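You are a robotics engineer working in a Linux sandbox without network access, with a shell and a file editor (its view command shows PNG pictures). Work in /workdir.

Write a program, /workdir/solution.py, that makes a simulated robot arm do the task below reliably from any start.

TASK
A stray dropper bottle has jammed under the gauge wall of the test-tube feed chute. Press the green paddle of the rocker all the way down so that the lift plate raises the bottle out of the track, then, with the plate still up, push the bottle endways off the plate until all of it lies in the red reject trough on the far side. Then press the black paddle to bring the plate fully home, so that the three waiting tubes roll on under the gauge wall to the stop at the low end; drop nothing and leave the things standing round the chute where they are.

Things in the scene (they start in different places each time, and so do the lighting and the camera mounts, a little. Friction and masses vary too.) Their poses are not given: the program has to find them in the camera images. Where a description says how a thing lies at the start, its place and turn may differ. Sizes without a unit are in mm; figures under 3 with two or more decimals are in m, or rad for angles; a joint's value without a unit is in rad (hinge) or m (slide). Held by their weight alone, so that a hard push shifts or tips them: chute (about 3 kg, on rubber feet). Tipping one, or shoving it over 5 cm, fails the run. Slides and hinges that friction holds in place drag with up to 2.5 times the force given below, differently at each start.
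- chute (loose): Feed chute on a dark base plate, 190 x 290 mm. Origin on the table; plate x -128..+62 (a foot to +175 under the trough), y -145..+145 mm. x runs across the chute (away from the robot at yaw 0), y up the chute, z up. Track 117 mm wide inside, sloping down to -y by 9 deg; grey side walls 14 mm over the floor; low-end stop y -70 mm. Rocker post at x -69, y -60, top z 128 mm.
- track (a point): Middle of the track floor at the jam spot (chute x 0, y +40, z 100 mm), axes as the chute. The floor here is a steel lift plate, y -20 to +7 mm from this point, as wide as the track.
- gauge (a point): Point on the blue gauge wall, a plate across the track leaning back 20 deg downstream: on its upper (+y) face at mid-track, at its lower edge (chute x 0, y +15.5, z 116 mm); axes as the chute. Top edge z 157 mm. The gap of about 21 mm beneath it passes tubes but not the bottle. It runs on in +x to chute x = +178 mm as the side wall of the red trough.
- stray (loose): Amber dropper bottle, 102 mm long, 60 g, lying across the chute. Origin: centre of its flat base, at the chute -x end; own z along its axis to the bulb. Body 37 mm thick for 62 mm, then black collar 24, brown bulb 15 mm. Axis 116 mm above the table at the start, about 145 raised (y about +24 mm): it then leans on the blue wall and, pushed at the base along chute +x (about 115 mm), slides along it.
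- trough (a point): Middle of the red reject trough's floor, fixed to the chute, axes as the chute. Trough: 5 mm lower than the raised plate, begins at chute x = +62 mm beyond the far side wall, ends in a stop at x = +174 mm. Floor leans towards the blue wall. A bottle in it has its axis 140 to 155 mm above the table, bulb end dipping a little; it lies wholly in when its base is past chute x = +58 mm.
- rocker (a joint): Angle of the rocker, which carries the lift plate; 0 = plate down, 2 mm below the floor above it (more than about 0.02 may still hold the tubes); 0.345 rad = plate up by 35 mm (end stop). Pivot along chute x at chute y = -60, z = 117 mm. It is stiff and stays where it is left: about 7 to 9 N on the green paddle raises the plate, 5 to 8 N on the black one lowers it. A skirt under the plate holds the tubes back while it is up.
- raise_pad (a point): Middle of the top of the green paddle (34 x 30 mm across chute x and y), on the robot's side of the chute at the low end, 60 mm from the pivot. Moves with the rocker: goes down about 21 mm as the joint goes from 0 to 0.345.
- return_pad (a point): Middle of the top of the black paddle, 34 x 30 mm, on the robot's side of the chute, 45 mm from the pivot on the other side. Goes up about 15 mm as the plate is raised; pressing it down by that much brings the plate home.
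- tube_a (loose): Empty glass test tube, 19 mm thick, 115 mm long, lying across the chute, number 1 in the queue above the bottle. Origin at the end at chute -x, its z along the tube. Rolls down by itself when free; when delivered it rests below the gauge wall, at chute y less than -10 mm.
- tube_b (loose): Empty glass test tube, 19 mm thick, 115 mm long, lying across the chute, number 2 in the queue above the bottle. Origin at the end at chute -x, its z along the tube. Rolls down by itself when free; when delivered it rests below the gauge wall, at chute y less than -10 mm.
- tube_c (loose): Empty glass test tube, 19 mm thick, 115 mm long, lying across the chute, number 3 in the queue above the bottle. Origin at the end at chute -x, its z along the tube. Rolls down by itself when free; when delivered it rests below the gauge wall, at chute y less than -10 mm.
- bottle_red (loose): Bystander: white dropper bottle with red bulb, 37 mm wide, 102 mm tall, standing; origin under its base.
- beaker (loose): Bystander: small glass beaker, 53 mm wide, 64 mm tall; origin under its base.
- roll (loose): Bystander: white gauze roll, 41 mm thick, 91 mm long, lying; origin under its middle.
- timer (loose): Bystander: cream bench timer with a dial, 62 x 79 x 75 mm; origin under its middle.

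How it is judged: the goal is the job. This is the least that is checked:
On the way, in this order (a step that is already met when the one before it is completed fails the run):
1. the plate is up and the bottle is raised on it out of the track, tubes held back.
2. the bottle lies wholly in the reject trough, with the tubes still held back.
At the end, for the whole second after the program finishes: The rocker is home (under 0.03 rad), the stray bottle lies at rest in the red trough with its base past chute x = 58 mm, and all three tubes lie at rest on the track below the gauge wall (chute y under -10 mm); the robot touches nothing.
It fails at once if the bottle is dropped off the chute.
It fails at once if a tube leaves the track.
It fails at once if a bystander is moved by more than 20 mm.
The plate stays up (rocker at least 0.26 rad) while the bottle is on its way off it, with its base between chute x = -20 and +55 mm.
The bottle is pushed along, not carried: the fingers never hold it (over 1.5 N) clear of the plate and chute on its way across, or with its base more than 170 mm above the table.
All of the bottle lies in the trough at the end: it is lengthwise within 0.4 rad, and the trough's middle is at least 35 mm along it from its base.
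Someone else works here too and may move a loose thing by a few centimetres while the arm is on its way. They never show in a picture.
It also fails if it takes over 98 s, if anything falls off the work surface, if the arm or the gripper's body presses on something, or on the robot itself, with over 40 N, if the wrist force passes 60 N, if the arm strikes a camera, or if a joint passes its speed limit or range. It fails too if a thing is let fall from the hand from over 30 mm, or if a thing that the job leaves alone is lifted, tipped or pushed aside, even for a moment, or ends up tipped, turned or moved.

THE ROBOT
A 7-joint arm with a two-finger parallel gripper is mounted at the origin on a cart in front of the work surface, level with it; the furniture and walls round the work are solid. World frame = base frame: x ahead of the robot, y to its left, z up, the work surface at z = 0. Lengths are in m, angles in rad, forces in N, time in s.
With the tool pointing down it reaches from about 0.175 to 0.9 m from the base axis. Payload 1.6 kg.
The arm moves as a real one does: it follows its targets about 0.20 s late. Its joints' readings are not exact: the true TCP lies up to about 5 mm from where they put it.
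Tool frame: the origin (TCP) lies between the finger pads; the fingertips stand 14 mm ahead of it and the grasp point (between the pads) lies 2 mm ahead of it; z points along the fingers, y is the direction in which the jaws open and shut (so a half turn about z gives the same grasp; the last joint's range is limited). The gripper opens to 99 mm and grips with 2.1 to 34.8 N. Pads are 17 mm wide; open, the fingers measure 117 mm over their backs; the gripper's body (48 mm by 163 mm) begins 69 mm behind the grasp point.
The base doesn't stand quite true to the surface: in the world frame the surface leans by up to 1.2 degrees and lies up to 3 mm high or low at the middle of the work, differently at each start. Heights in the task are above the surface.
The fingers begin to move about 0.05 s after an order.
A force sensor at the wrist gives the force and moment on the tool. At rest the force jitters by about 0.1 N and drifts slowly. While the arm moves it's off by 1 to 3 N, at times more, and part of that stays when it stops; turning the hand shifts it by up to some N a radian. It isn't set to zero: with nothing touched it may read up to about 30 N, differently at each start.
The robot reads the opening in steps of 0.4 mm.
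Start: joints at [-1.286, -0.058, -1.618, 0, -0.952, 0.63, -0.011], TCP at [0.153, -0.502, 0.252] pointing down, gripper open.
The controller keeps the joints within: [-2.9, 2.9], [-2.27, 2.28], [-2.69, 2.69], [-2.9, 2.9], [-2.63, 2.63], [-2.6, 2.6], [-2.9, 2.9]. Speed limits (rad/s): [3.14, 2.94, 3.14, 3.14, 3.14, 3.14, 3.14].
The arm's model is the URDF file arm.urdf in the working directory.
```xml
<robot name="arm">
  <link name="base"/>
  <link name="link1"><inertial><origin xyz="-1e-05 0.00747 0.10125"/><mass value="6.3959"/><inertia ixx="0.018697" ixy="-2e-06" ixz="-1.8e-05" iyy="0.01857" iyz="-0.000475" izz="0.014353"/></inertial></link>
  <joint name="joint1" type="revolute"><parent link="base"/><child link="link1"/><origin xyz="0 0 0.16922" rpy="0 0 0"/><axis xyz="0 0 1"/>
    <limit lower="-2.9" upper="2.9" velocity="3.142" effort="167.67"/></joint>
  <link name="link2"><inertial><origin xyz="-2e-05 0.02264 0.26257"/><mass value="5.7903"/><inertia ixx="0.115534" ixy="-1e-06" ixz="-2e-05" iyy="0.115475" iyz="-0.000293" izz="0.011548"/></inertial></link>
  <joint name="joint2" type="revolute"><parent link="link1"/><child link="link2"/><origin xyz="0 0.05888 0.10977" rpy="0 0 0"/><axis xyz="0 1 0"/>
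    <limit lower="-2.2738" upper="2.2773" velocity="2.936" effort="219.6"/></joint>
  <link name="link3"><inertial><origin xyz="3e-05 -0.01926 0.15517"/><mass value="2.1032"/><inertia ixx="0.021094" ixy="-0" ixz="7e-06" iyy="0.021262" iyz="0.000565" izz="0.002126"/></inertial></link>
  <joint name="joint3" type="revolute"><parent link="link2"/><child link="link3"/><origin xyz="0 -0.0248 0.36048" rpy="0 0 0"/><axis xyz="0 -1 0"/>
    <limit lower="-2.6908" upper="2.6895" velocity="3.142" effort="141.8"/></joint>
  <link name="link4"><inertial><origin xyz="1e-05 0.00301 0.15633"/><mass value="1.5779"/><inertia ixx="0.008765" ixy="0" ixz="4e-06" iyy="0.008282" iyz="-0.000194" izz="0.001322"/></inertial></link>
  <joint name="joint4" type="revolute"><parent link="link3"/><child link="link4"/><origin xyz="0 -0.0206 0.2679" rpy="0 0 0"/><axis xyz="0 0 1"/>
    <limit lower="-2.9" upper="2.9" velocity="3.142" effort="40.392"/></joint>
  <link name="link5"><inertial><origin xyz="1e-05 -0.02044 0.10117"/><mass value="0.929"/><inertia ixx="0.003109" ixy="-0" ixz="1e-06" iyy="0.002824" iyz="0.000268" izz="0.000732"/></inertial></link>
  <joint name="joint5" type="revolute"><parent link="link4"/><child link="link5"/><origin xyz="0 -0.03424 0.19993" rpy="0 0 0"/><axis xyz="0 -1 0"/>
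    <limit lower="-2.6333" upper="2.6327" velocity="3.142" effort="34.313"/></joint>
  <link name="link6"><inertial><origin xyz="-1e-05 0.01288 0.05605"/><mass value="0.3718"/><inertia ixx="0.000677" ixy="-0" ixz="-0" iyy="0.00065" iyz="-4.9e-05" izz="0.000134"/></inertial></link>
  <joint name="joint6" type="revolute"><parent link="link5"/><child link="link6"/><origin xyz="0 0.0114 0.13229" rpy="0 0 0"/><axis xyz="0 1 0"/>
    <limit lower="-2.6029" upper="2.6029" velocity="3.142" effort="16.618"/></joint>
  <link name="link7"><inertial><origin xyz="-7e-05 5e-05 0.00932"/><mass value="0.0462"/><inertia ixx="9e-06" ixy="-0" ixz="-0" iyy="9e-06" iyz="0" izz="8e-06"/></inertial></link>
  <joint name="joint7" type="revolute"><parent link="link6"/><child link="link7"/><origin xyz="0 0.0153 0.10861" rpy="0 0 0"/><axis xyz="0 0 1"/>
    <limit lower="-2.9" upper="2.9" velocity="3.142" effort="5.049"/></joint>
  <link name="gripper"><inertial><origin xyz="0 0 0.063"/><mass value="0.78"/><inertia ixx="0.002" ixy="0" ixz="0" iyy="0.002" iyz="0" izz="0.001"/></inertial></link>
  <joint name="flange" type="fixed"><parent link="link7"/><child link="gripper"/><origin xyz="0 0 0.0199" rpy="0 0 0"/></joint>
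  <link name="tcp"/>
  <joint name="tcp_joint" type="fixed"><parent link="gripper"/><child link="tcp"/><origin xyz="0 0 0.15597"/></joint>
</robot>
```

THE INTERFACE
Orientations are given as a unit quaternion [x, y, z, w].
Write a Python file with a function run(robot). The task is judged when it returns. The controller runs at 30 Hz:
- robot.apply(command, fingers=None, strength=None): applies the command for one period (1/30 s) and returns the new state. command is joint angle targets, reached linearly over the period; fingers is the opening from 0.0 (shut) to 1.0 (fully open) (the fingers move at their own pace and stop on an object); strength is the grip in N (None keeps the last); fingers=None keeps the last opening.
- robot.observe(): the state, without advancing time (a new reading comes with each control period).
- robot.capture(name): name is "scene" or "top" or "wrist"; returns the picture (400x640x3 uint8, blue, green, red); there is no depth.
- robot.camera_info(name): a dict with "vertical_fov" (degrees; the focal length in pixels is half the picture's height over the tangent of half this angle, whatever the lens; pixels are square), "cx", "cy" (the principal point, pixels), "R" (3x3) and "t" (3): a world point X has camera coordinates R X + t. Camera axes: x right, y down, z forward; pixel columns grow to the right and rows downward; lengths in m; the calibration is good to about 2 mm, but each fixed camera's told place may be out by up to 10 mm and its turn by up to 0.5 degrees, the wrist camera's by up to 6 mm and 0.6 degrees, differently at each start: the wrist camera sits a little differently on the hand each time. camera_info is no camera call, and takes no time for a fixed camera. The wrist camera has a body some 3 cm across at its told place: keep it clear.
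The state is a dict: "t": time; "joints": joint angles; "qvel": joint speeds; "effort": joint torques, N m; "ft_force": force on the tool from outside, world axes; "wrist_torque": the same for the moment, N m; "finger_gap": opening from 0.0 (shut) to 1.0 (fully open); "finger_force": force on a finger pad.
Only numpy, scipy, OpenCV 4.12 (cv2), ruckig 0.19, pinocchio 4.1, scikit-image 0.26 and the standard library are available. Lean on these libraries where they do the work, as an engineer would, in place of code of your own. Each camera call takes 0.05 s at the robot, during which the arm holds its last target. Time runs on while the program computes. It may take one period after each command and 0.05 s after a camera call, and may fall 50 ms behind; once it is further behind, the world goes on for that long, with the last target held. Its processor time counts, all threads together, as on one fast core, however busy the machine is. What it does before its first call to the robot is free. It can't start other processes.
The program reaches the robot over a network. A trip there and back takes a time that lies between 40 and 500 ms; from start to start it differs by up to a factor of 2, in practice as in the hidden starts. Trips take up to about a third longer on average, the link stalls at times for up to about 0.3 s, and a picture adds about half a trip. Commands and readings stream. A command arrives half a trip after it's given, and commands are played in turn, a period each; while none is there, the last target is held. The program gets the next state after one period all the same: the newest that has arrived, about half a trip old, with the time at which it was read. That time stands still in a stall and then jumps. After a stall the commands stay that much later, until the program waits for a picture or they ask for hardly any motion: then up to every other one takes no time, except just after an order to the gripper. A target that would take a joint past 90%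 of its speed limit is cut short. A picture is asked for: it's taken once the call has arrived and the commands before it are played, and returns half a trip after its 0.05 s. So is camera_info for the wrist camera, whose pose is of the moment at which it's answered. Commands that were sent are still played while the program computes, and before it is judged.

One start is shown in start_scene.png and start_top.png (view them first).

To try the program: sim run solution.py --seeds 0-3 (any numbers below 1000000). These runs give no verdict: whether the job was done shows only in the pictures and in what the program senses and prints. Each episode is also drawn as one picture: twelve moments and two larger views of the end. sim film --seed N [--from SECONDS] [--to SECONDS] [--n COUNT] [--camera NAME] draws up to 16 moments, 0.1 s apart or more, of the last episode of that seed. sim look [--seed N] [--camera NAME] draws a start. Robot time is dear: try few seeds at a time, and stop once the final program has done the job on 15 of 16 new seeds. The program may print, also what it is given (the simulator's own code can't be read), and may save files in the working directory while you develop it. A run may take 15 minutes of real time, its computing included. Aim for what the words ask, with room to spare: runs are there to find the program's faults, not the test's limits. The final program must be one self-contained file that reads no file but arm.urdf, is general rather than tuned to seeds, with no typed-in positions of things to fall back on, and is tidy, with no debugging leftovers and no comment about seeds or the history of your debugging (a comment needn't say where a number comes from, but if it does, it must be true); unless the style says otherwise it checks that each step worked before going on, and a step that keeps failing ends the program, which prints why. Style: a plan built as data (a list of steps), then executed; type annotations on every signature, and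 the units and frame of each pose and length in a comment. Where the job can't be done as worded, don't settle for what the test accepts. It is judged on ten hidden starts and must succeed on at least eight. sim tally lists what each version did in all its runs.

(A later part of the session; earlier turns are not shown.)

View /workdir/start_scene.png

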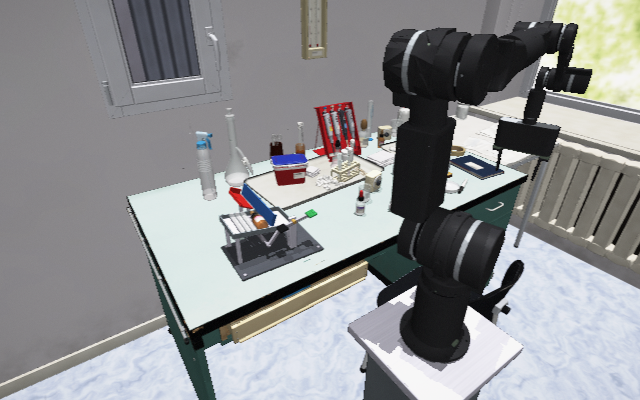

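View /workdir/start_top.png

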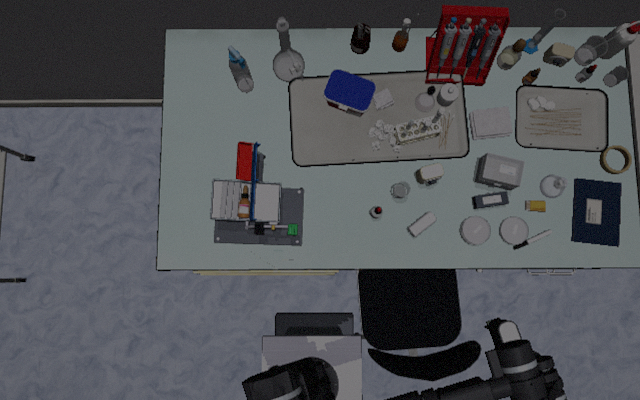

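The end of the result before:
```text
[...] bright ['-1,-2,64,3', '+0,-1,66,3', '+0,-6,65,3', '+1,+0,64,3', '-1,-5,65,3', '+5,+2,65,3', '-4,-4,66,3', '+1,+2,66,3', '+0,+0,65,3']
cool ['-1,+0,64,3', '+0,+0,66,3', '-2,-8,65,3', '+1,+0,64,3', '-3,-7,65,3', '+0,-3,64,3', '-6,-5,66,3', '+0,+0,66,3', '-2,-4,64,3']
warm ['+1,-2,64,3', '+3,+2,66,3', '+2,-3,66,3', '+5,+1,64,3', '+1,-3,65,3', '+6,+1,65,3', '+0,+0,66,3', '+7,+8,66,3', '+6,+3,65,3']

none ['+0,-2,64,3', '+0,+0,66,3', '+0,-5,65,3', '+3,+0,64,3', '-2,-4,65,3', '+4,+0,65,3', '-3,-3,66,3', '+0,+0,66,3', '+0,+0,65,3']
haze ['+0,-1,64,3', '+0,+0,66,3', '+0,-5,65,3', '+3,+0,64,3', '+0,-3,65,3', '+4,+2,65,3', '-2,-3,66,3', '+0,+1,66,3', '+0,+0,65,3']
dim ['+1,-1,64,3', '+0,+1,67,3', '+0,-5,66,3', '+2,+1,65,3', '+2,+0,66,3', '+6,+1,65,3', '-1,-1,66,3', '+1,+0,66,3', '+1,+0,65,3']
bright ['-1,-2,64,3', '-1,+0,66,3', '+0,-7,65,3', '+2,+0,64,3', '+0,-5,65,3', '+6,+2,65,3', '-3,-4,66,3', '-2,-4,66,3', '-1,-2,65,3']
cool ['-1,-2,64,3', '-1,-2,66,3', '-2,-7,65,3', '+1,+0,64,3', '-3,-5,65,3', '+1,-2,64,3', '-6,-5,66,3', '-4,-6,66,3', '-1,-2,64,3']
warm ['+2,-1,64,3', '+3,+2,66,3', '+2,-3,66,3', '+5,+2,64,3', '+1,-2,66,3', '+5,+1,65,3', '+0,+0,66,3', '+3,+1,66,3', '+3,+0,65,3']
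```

```bash
cd /workdir; sim run solution.py --seeds 100-103; cat > ends.py <<'E'
import sys,glob,cv2,os
ims=[]
for s in sys.argv[1:]:
    f=max(glob.glob(f'pics/film_*_{s}.png'),key=os.path.getmtime);im=cv2.imread(f)[675:];im=cv2.resize(im,None,fx=.8,fy=.8,interpolation=cv2.INTER_AREA);cv2.putText(im,s,(5,40),0,.8,(255,0,255),2);ims.append(im)
cv2.imwrite('z.png',cv2.vconcat([cv2.hconcat(ims[i:i+2]) for i in range(0,len(ims),2)]))
E
python3 ends.py 100 101 102 103; cp $(ls -t pics/film_*_100.png|head -1) z2.png
```

View /workdir/z.png

View /workdir/z2.png

```text
seed 100: ran (54.82 s, 0.14 s of it while the program computed)
  peaks (forces smoothed over 0.04 s; joint_speed as a share of its limit): {'wrist_N': 32.27, 'joint_speed': 0.46}
  printed:
    Done: the bottle is in the trough, the plate is home and the tubes are delivered.
seed 101: ran (61.33 s, 0.14 s of it while the program computed)
  peaks (forces smoothed over 0.04 s; joint_speed as a share of its limit): {'wrist_N': 33.94, 'joint_speed': 0.46}
  printed:
    Done: the bottle is in the trough, the plate is home and the tubes are delivered.
seed 102: ran (55.04 s, 0.12 s of it while the program computed)
  peaks (forces smoothed over 0.04 s; joint_speed as a share of its limit): {'wrist_N': 33.13, 'joint_speed': 0.47}
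  printed:
    Done: the bottle is in the trough, the plate is home and the tubes are delivered.
seed 103: ran (55.39 s, 0.16 s of it while the program computed)
  peaks (forces smoothed over 0.04 s; joint_speed as a share of its limit): {'wrist_N': 32.78, 'joint_speed': 0.47}
  printed:
    Done: the bottle is in the trough, the plate is home and the tubes are delivered.
seed 100 drawn, picture: /workdir/pics/film_19_100.png
seed 101 drawn, picture: /workdir/pics/film_19_101.png
seed 102 drawn, picture: /workdir/pics/film_19_102.png
seed 103 drawn, picture: /workdir/pics/film_19_103.png
4 run
```

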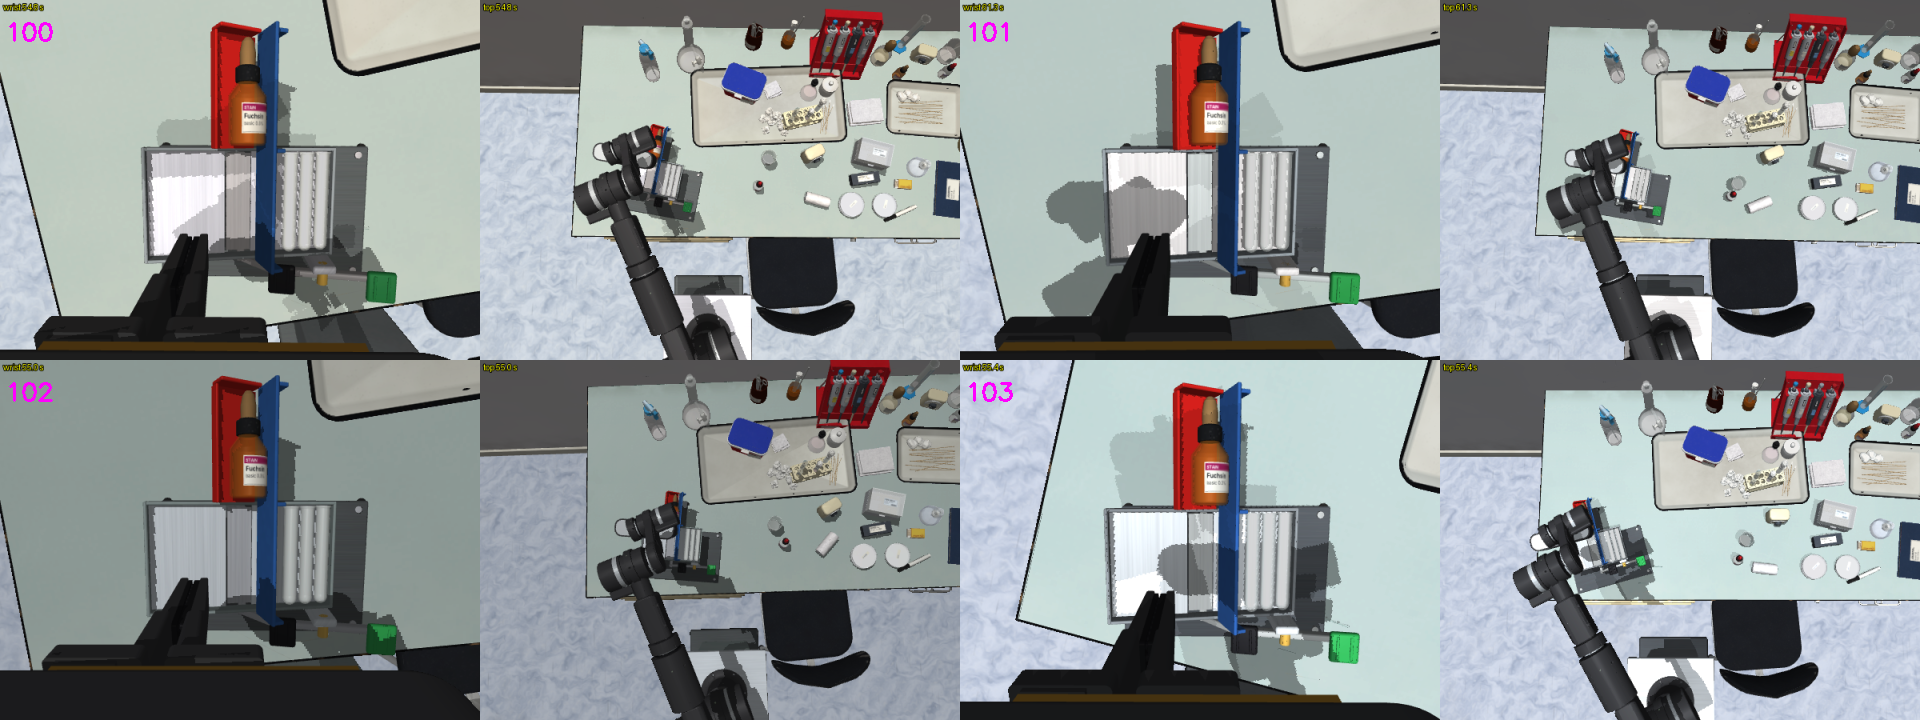

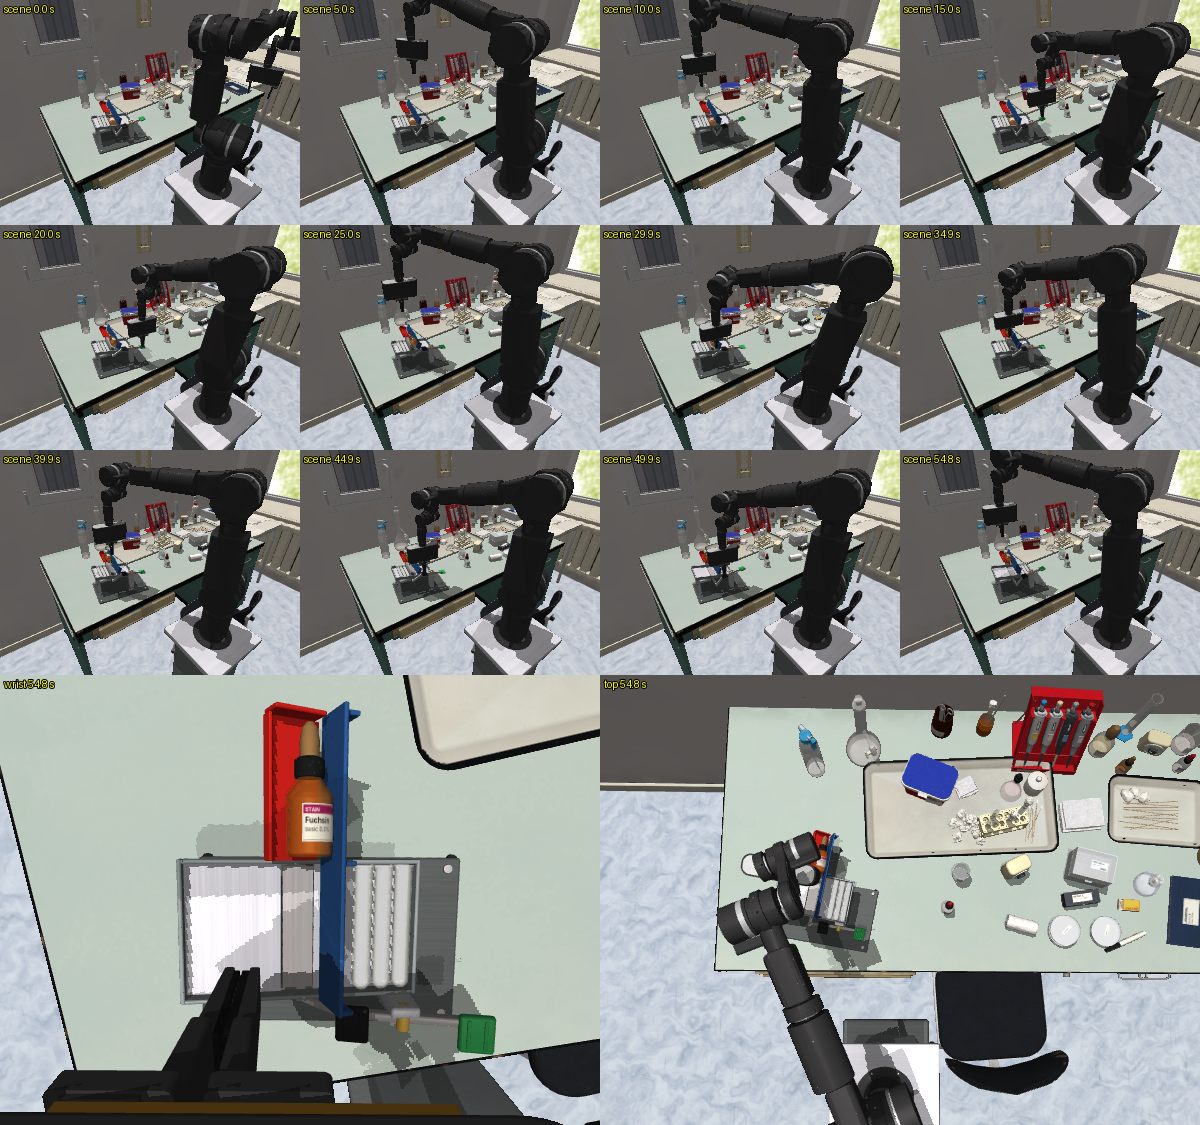

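```bash
cd /workdir; sim run solution.py --seeds 104-109 | grep -v drawn; python3 ends.py 104 105 106 107 108 109
```

View /workdir/z.png

```text
seed 104: ran (61.06 s, 0.16 s of it while the program computed)
  peaks (forces smoothed over 0.04 s; joint_speed as a share of its limit): {'wrist_N': 34.2, 'joint_speed': 0.47}
  printed:
    Done: the bottle is in the trough, the plate is home and the tubes are delivered.
seed 105: ran (62.57 s, 0.12 s of it while the program computed)
  peaks (forces smoothed over 0.04 s; joint_speed as a share of its limit): {'wrist_N': 33.46, 'joint_speed': 0.48}
  printed:
    Done: the bottle is in the trough, the plate is home and the tubes are delivered.
seed 106: ran (60.87 s, 0.16 s of it while the program computed)
  peaks (forces smoothed over 0.04 s; joint_speed as a share of its limit): {'wrist_N': 34.0, 'joint_speed': 0.46}
  printed:
    Done: the bottle is in the trough, the plate is home and the tubes are delivered.
seed 107: ran (56.64 s, 0.13 s of it while the program computed)
  peaks (forces smoothed over 0.04 s; joint_speed as a share of its limit): {'wrist_N': 33.19, 'joint_speed': 0.46}
  printed:
    Done: the bottle is in the trough, the plate is home and the tubes are delivered.
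seed 108: ran (55.59 s, 0.14 s of it while the program computed)
  peaks (forces smoothed over 0.04 s; joint_speed as a share of its limit): {'wrist_N': 33.38, 'joint_speed': 0.46}
  printed:
    Done: the bottle is in the trough, the plate is home and the tubes are delivered.
seed 109: ran (55.98 s, 0.15 s of it while the program computed)
  peaks (forces smoothed over 0.04 s; joint_speed as a share of its limit): {'wrist_N': 32.51, 'joint_speed': 0.46}
  printed:
    Done: the bottle is in the trough, the plate is home and the tubes are delivered.
6 run
```

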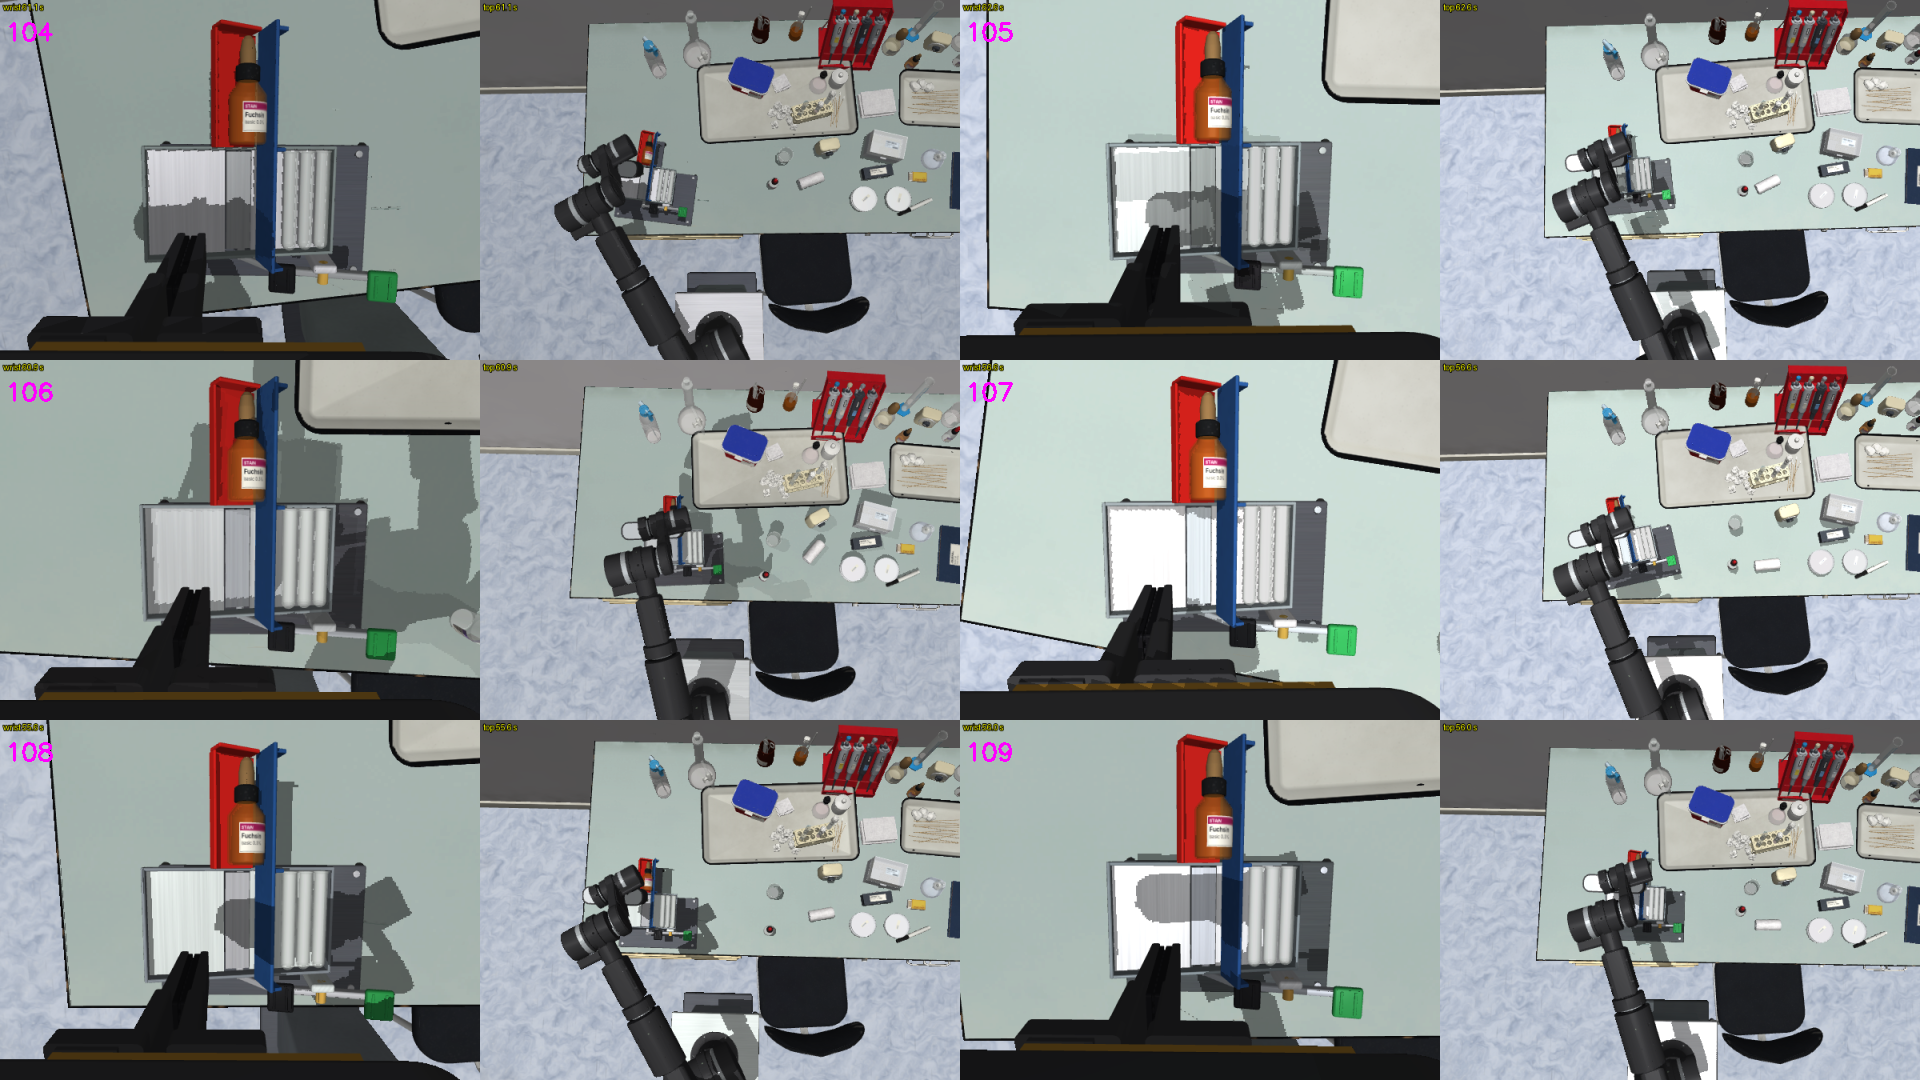

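```bash
cd /workdir; sim run solution.py --seeds 110-115 | grep -v drawn; python3 ends.py 110 111 112 113 114 115; sim tally
```

View /workdir/z.png

```text
seed 110: ran (62.25 s, 0.16 s of it while the program computed)
  peaks (forces smoothed over 0.04 s; joint_speed as a share of its limit): {'wrist_N': 34.01, 'joint_speed': 0.47}
  printed:
    Done: the bottle is in the trough, the plate is home and the tubes are delivered.
seed 111: ran (64.04 s, 0.12 s of it while the program computed)
  peaks (forces smoothed over 0.04 s; joint_speed as a share of its limit): {'wrist_N': 34.13, 'joint_speed': 0.46}
  printed:
    Done: the bottle is in the trough, the plate is home and the tubes are delivered.
seed 112: ran (60.02 s, 0.14 s of it while the program computed)
  peaks (forces smoothed over 0.04 s; joint_speed as a share of its limit): {'wrist_N': 33.84, 'joint_speed': 0.47}
  printed:
    Done: the bottle is in the trough, the plate is home and the tubes are delivered.
seed 113: ran (61.7 s, 0.17 s of it while the program computed)
  peaks (forces smoothed over 0.04 s; joint_speed as a share of its limit): {'wrist_N': 33.79, 'joint_speed': 0.47}
  printed:
    Done: the bottle is in the trough, the plate is home and the tubes are delivered.
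seed 114: ran (55.96 s, 0.19 s of it while the program computed)
  peaks (forces smoothed over 0.04 s; joint_speed as a share of its limit): {'wrist_N': 32.52, 'joint_speed': 0.46}
  printed:
    Done: the bottle is in the trough, the plate is home and the tubes are delivered.
seed 115: ran (57.08 s, 0.16 s of it while the program computed)
  peaks (forces smoothed over 0.04 s; joint_speed as a share of its limit): {'wrist_N': 32.93, 'joint_speed': 0.45}
  printed:
    Done: the bottle is in the trough, the plate is home and the tubes are delivered.
6 run
version 1, probe0.py: 1 runs, on seeds 1; peak wrist force 0 N, highest fall 0 mm, largest shift of a thing to be left alone 0 mm
version 2, probe1.py: 1 runs, on seeds 1; peak wrist force 0 N, highest fall 0 mm, largest shift of a thing to be left alone 0 mm
version 3, p.py: 1 runs, on seeds 1; peak wrist force 1 N, highest fall 0 mm, largest shift of a thing to be left alone 0 mm
version 4, dev.py: 1 runs, on seeds 1; peak wrist force 34 N, highest fall 0 mm, largest shift of a thing to be left alone 0 mm
version 5, dev.py: 1 runs, on seeds 2; peak wrist force 44 N, highest fall 1 mm, largest shift of a thing to be left alone 0 mm
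version 6, dev.py: 4 runs, on seeds 3-6; peak wrist force 34 N, highest fall 1 mm, largest shift of a thing to be left alone 1 mm
version 7, dev.py: 5 runs, on seeds 3,7-10; peak wrist force 34 N, highest fall 1 mm, largest shift of a thing to be left alone 0 mm
version 8, dev2.py: 1 runs, on seeds 11; peak wrist force 35 N, highest fall 0 mm, largest shift of a thing to be left alone 0 mm
version 9, solution.py as it stands: 16 runs, on seeds 100-115; peak wrist force 34 N, highest fall 1 mm, largest shift of a thing to be left alone 1 mm
```

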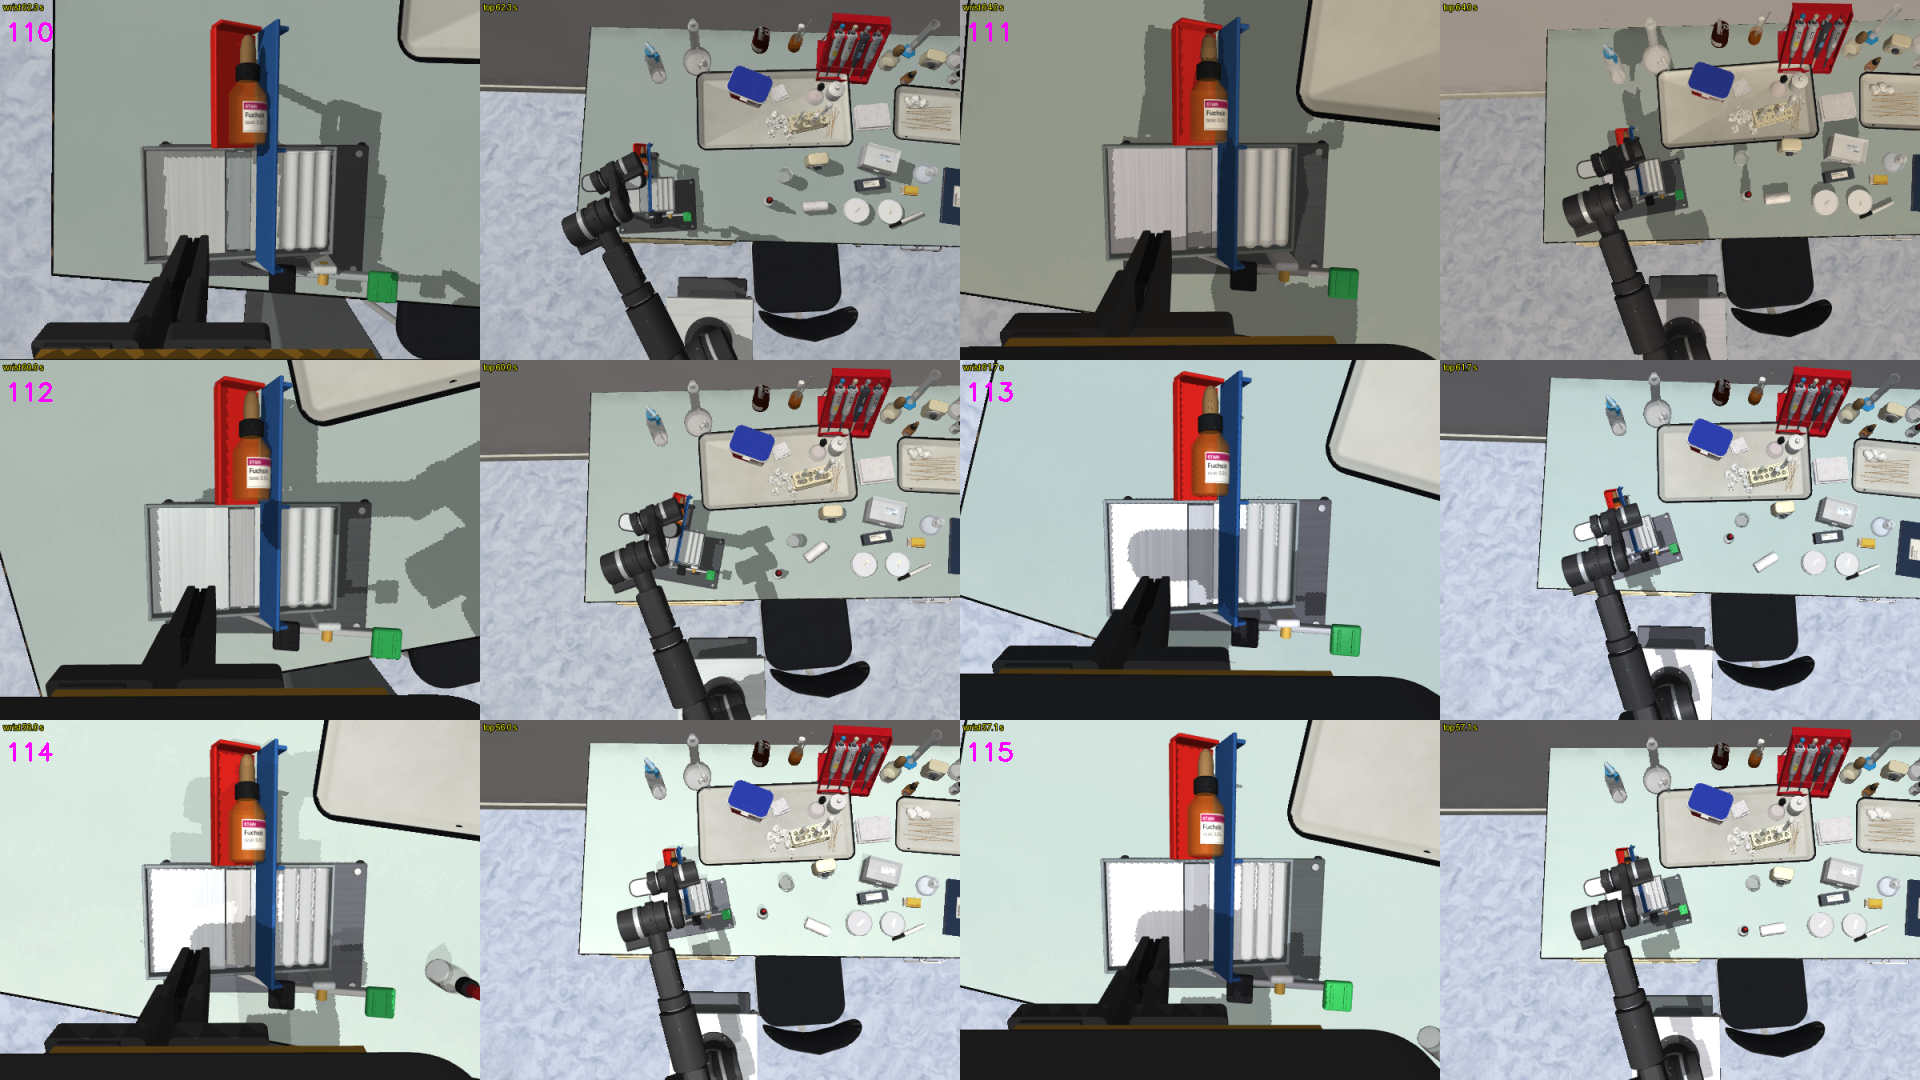

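```bash
cd /workdir; rm -rf d __pycache__ a.txt b.txt z.png z2.png ba.py dev.py dev2.py dist.py ends.py force.py geo*.py home.py lib.py marg.py midcal.py p.py probe?.py rec.py replay.py show.py stress.py tc.py tubes.py v1.py v2.py; ls; sim tally solution.py | tail -1
```

```text
arm.urdf
pics
solution.py
start_scene.png
start_top.png
version 9, solution.py as it stands: 16 runs, on seeds 100-115; peak wrist force 34 N, highest fall 1 mm, largest shift of a thing to be left alone 1 mm
```

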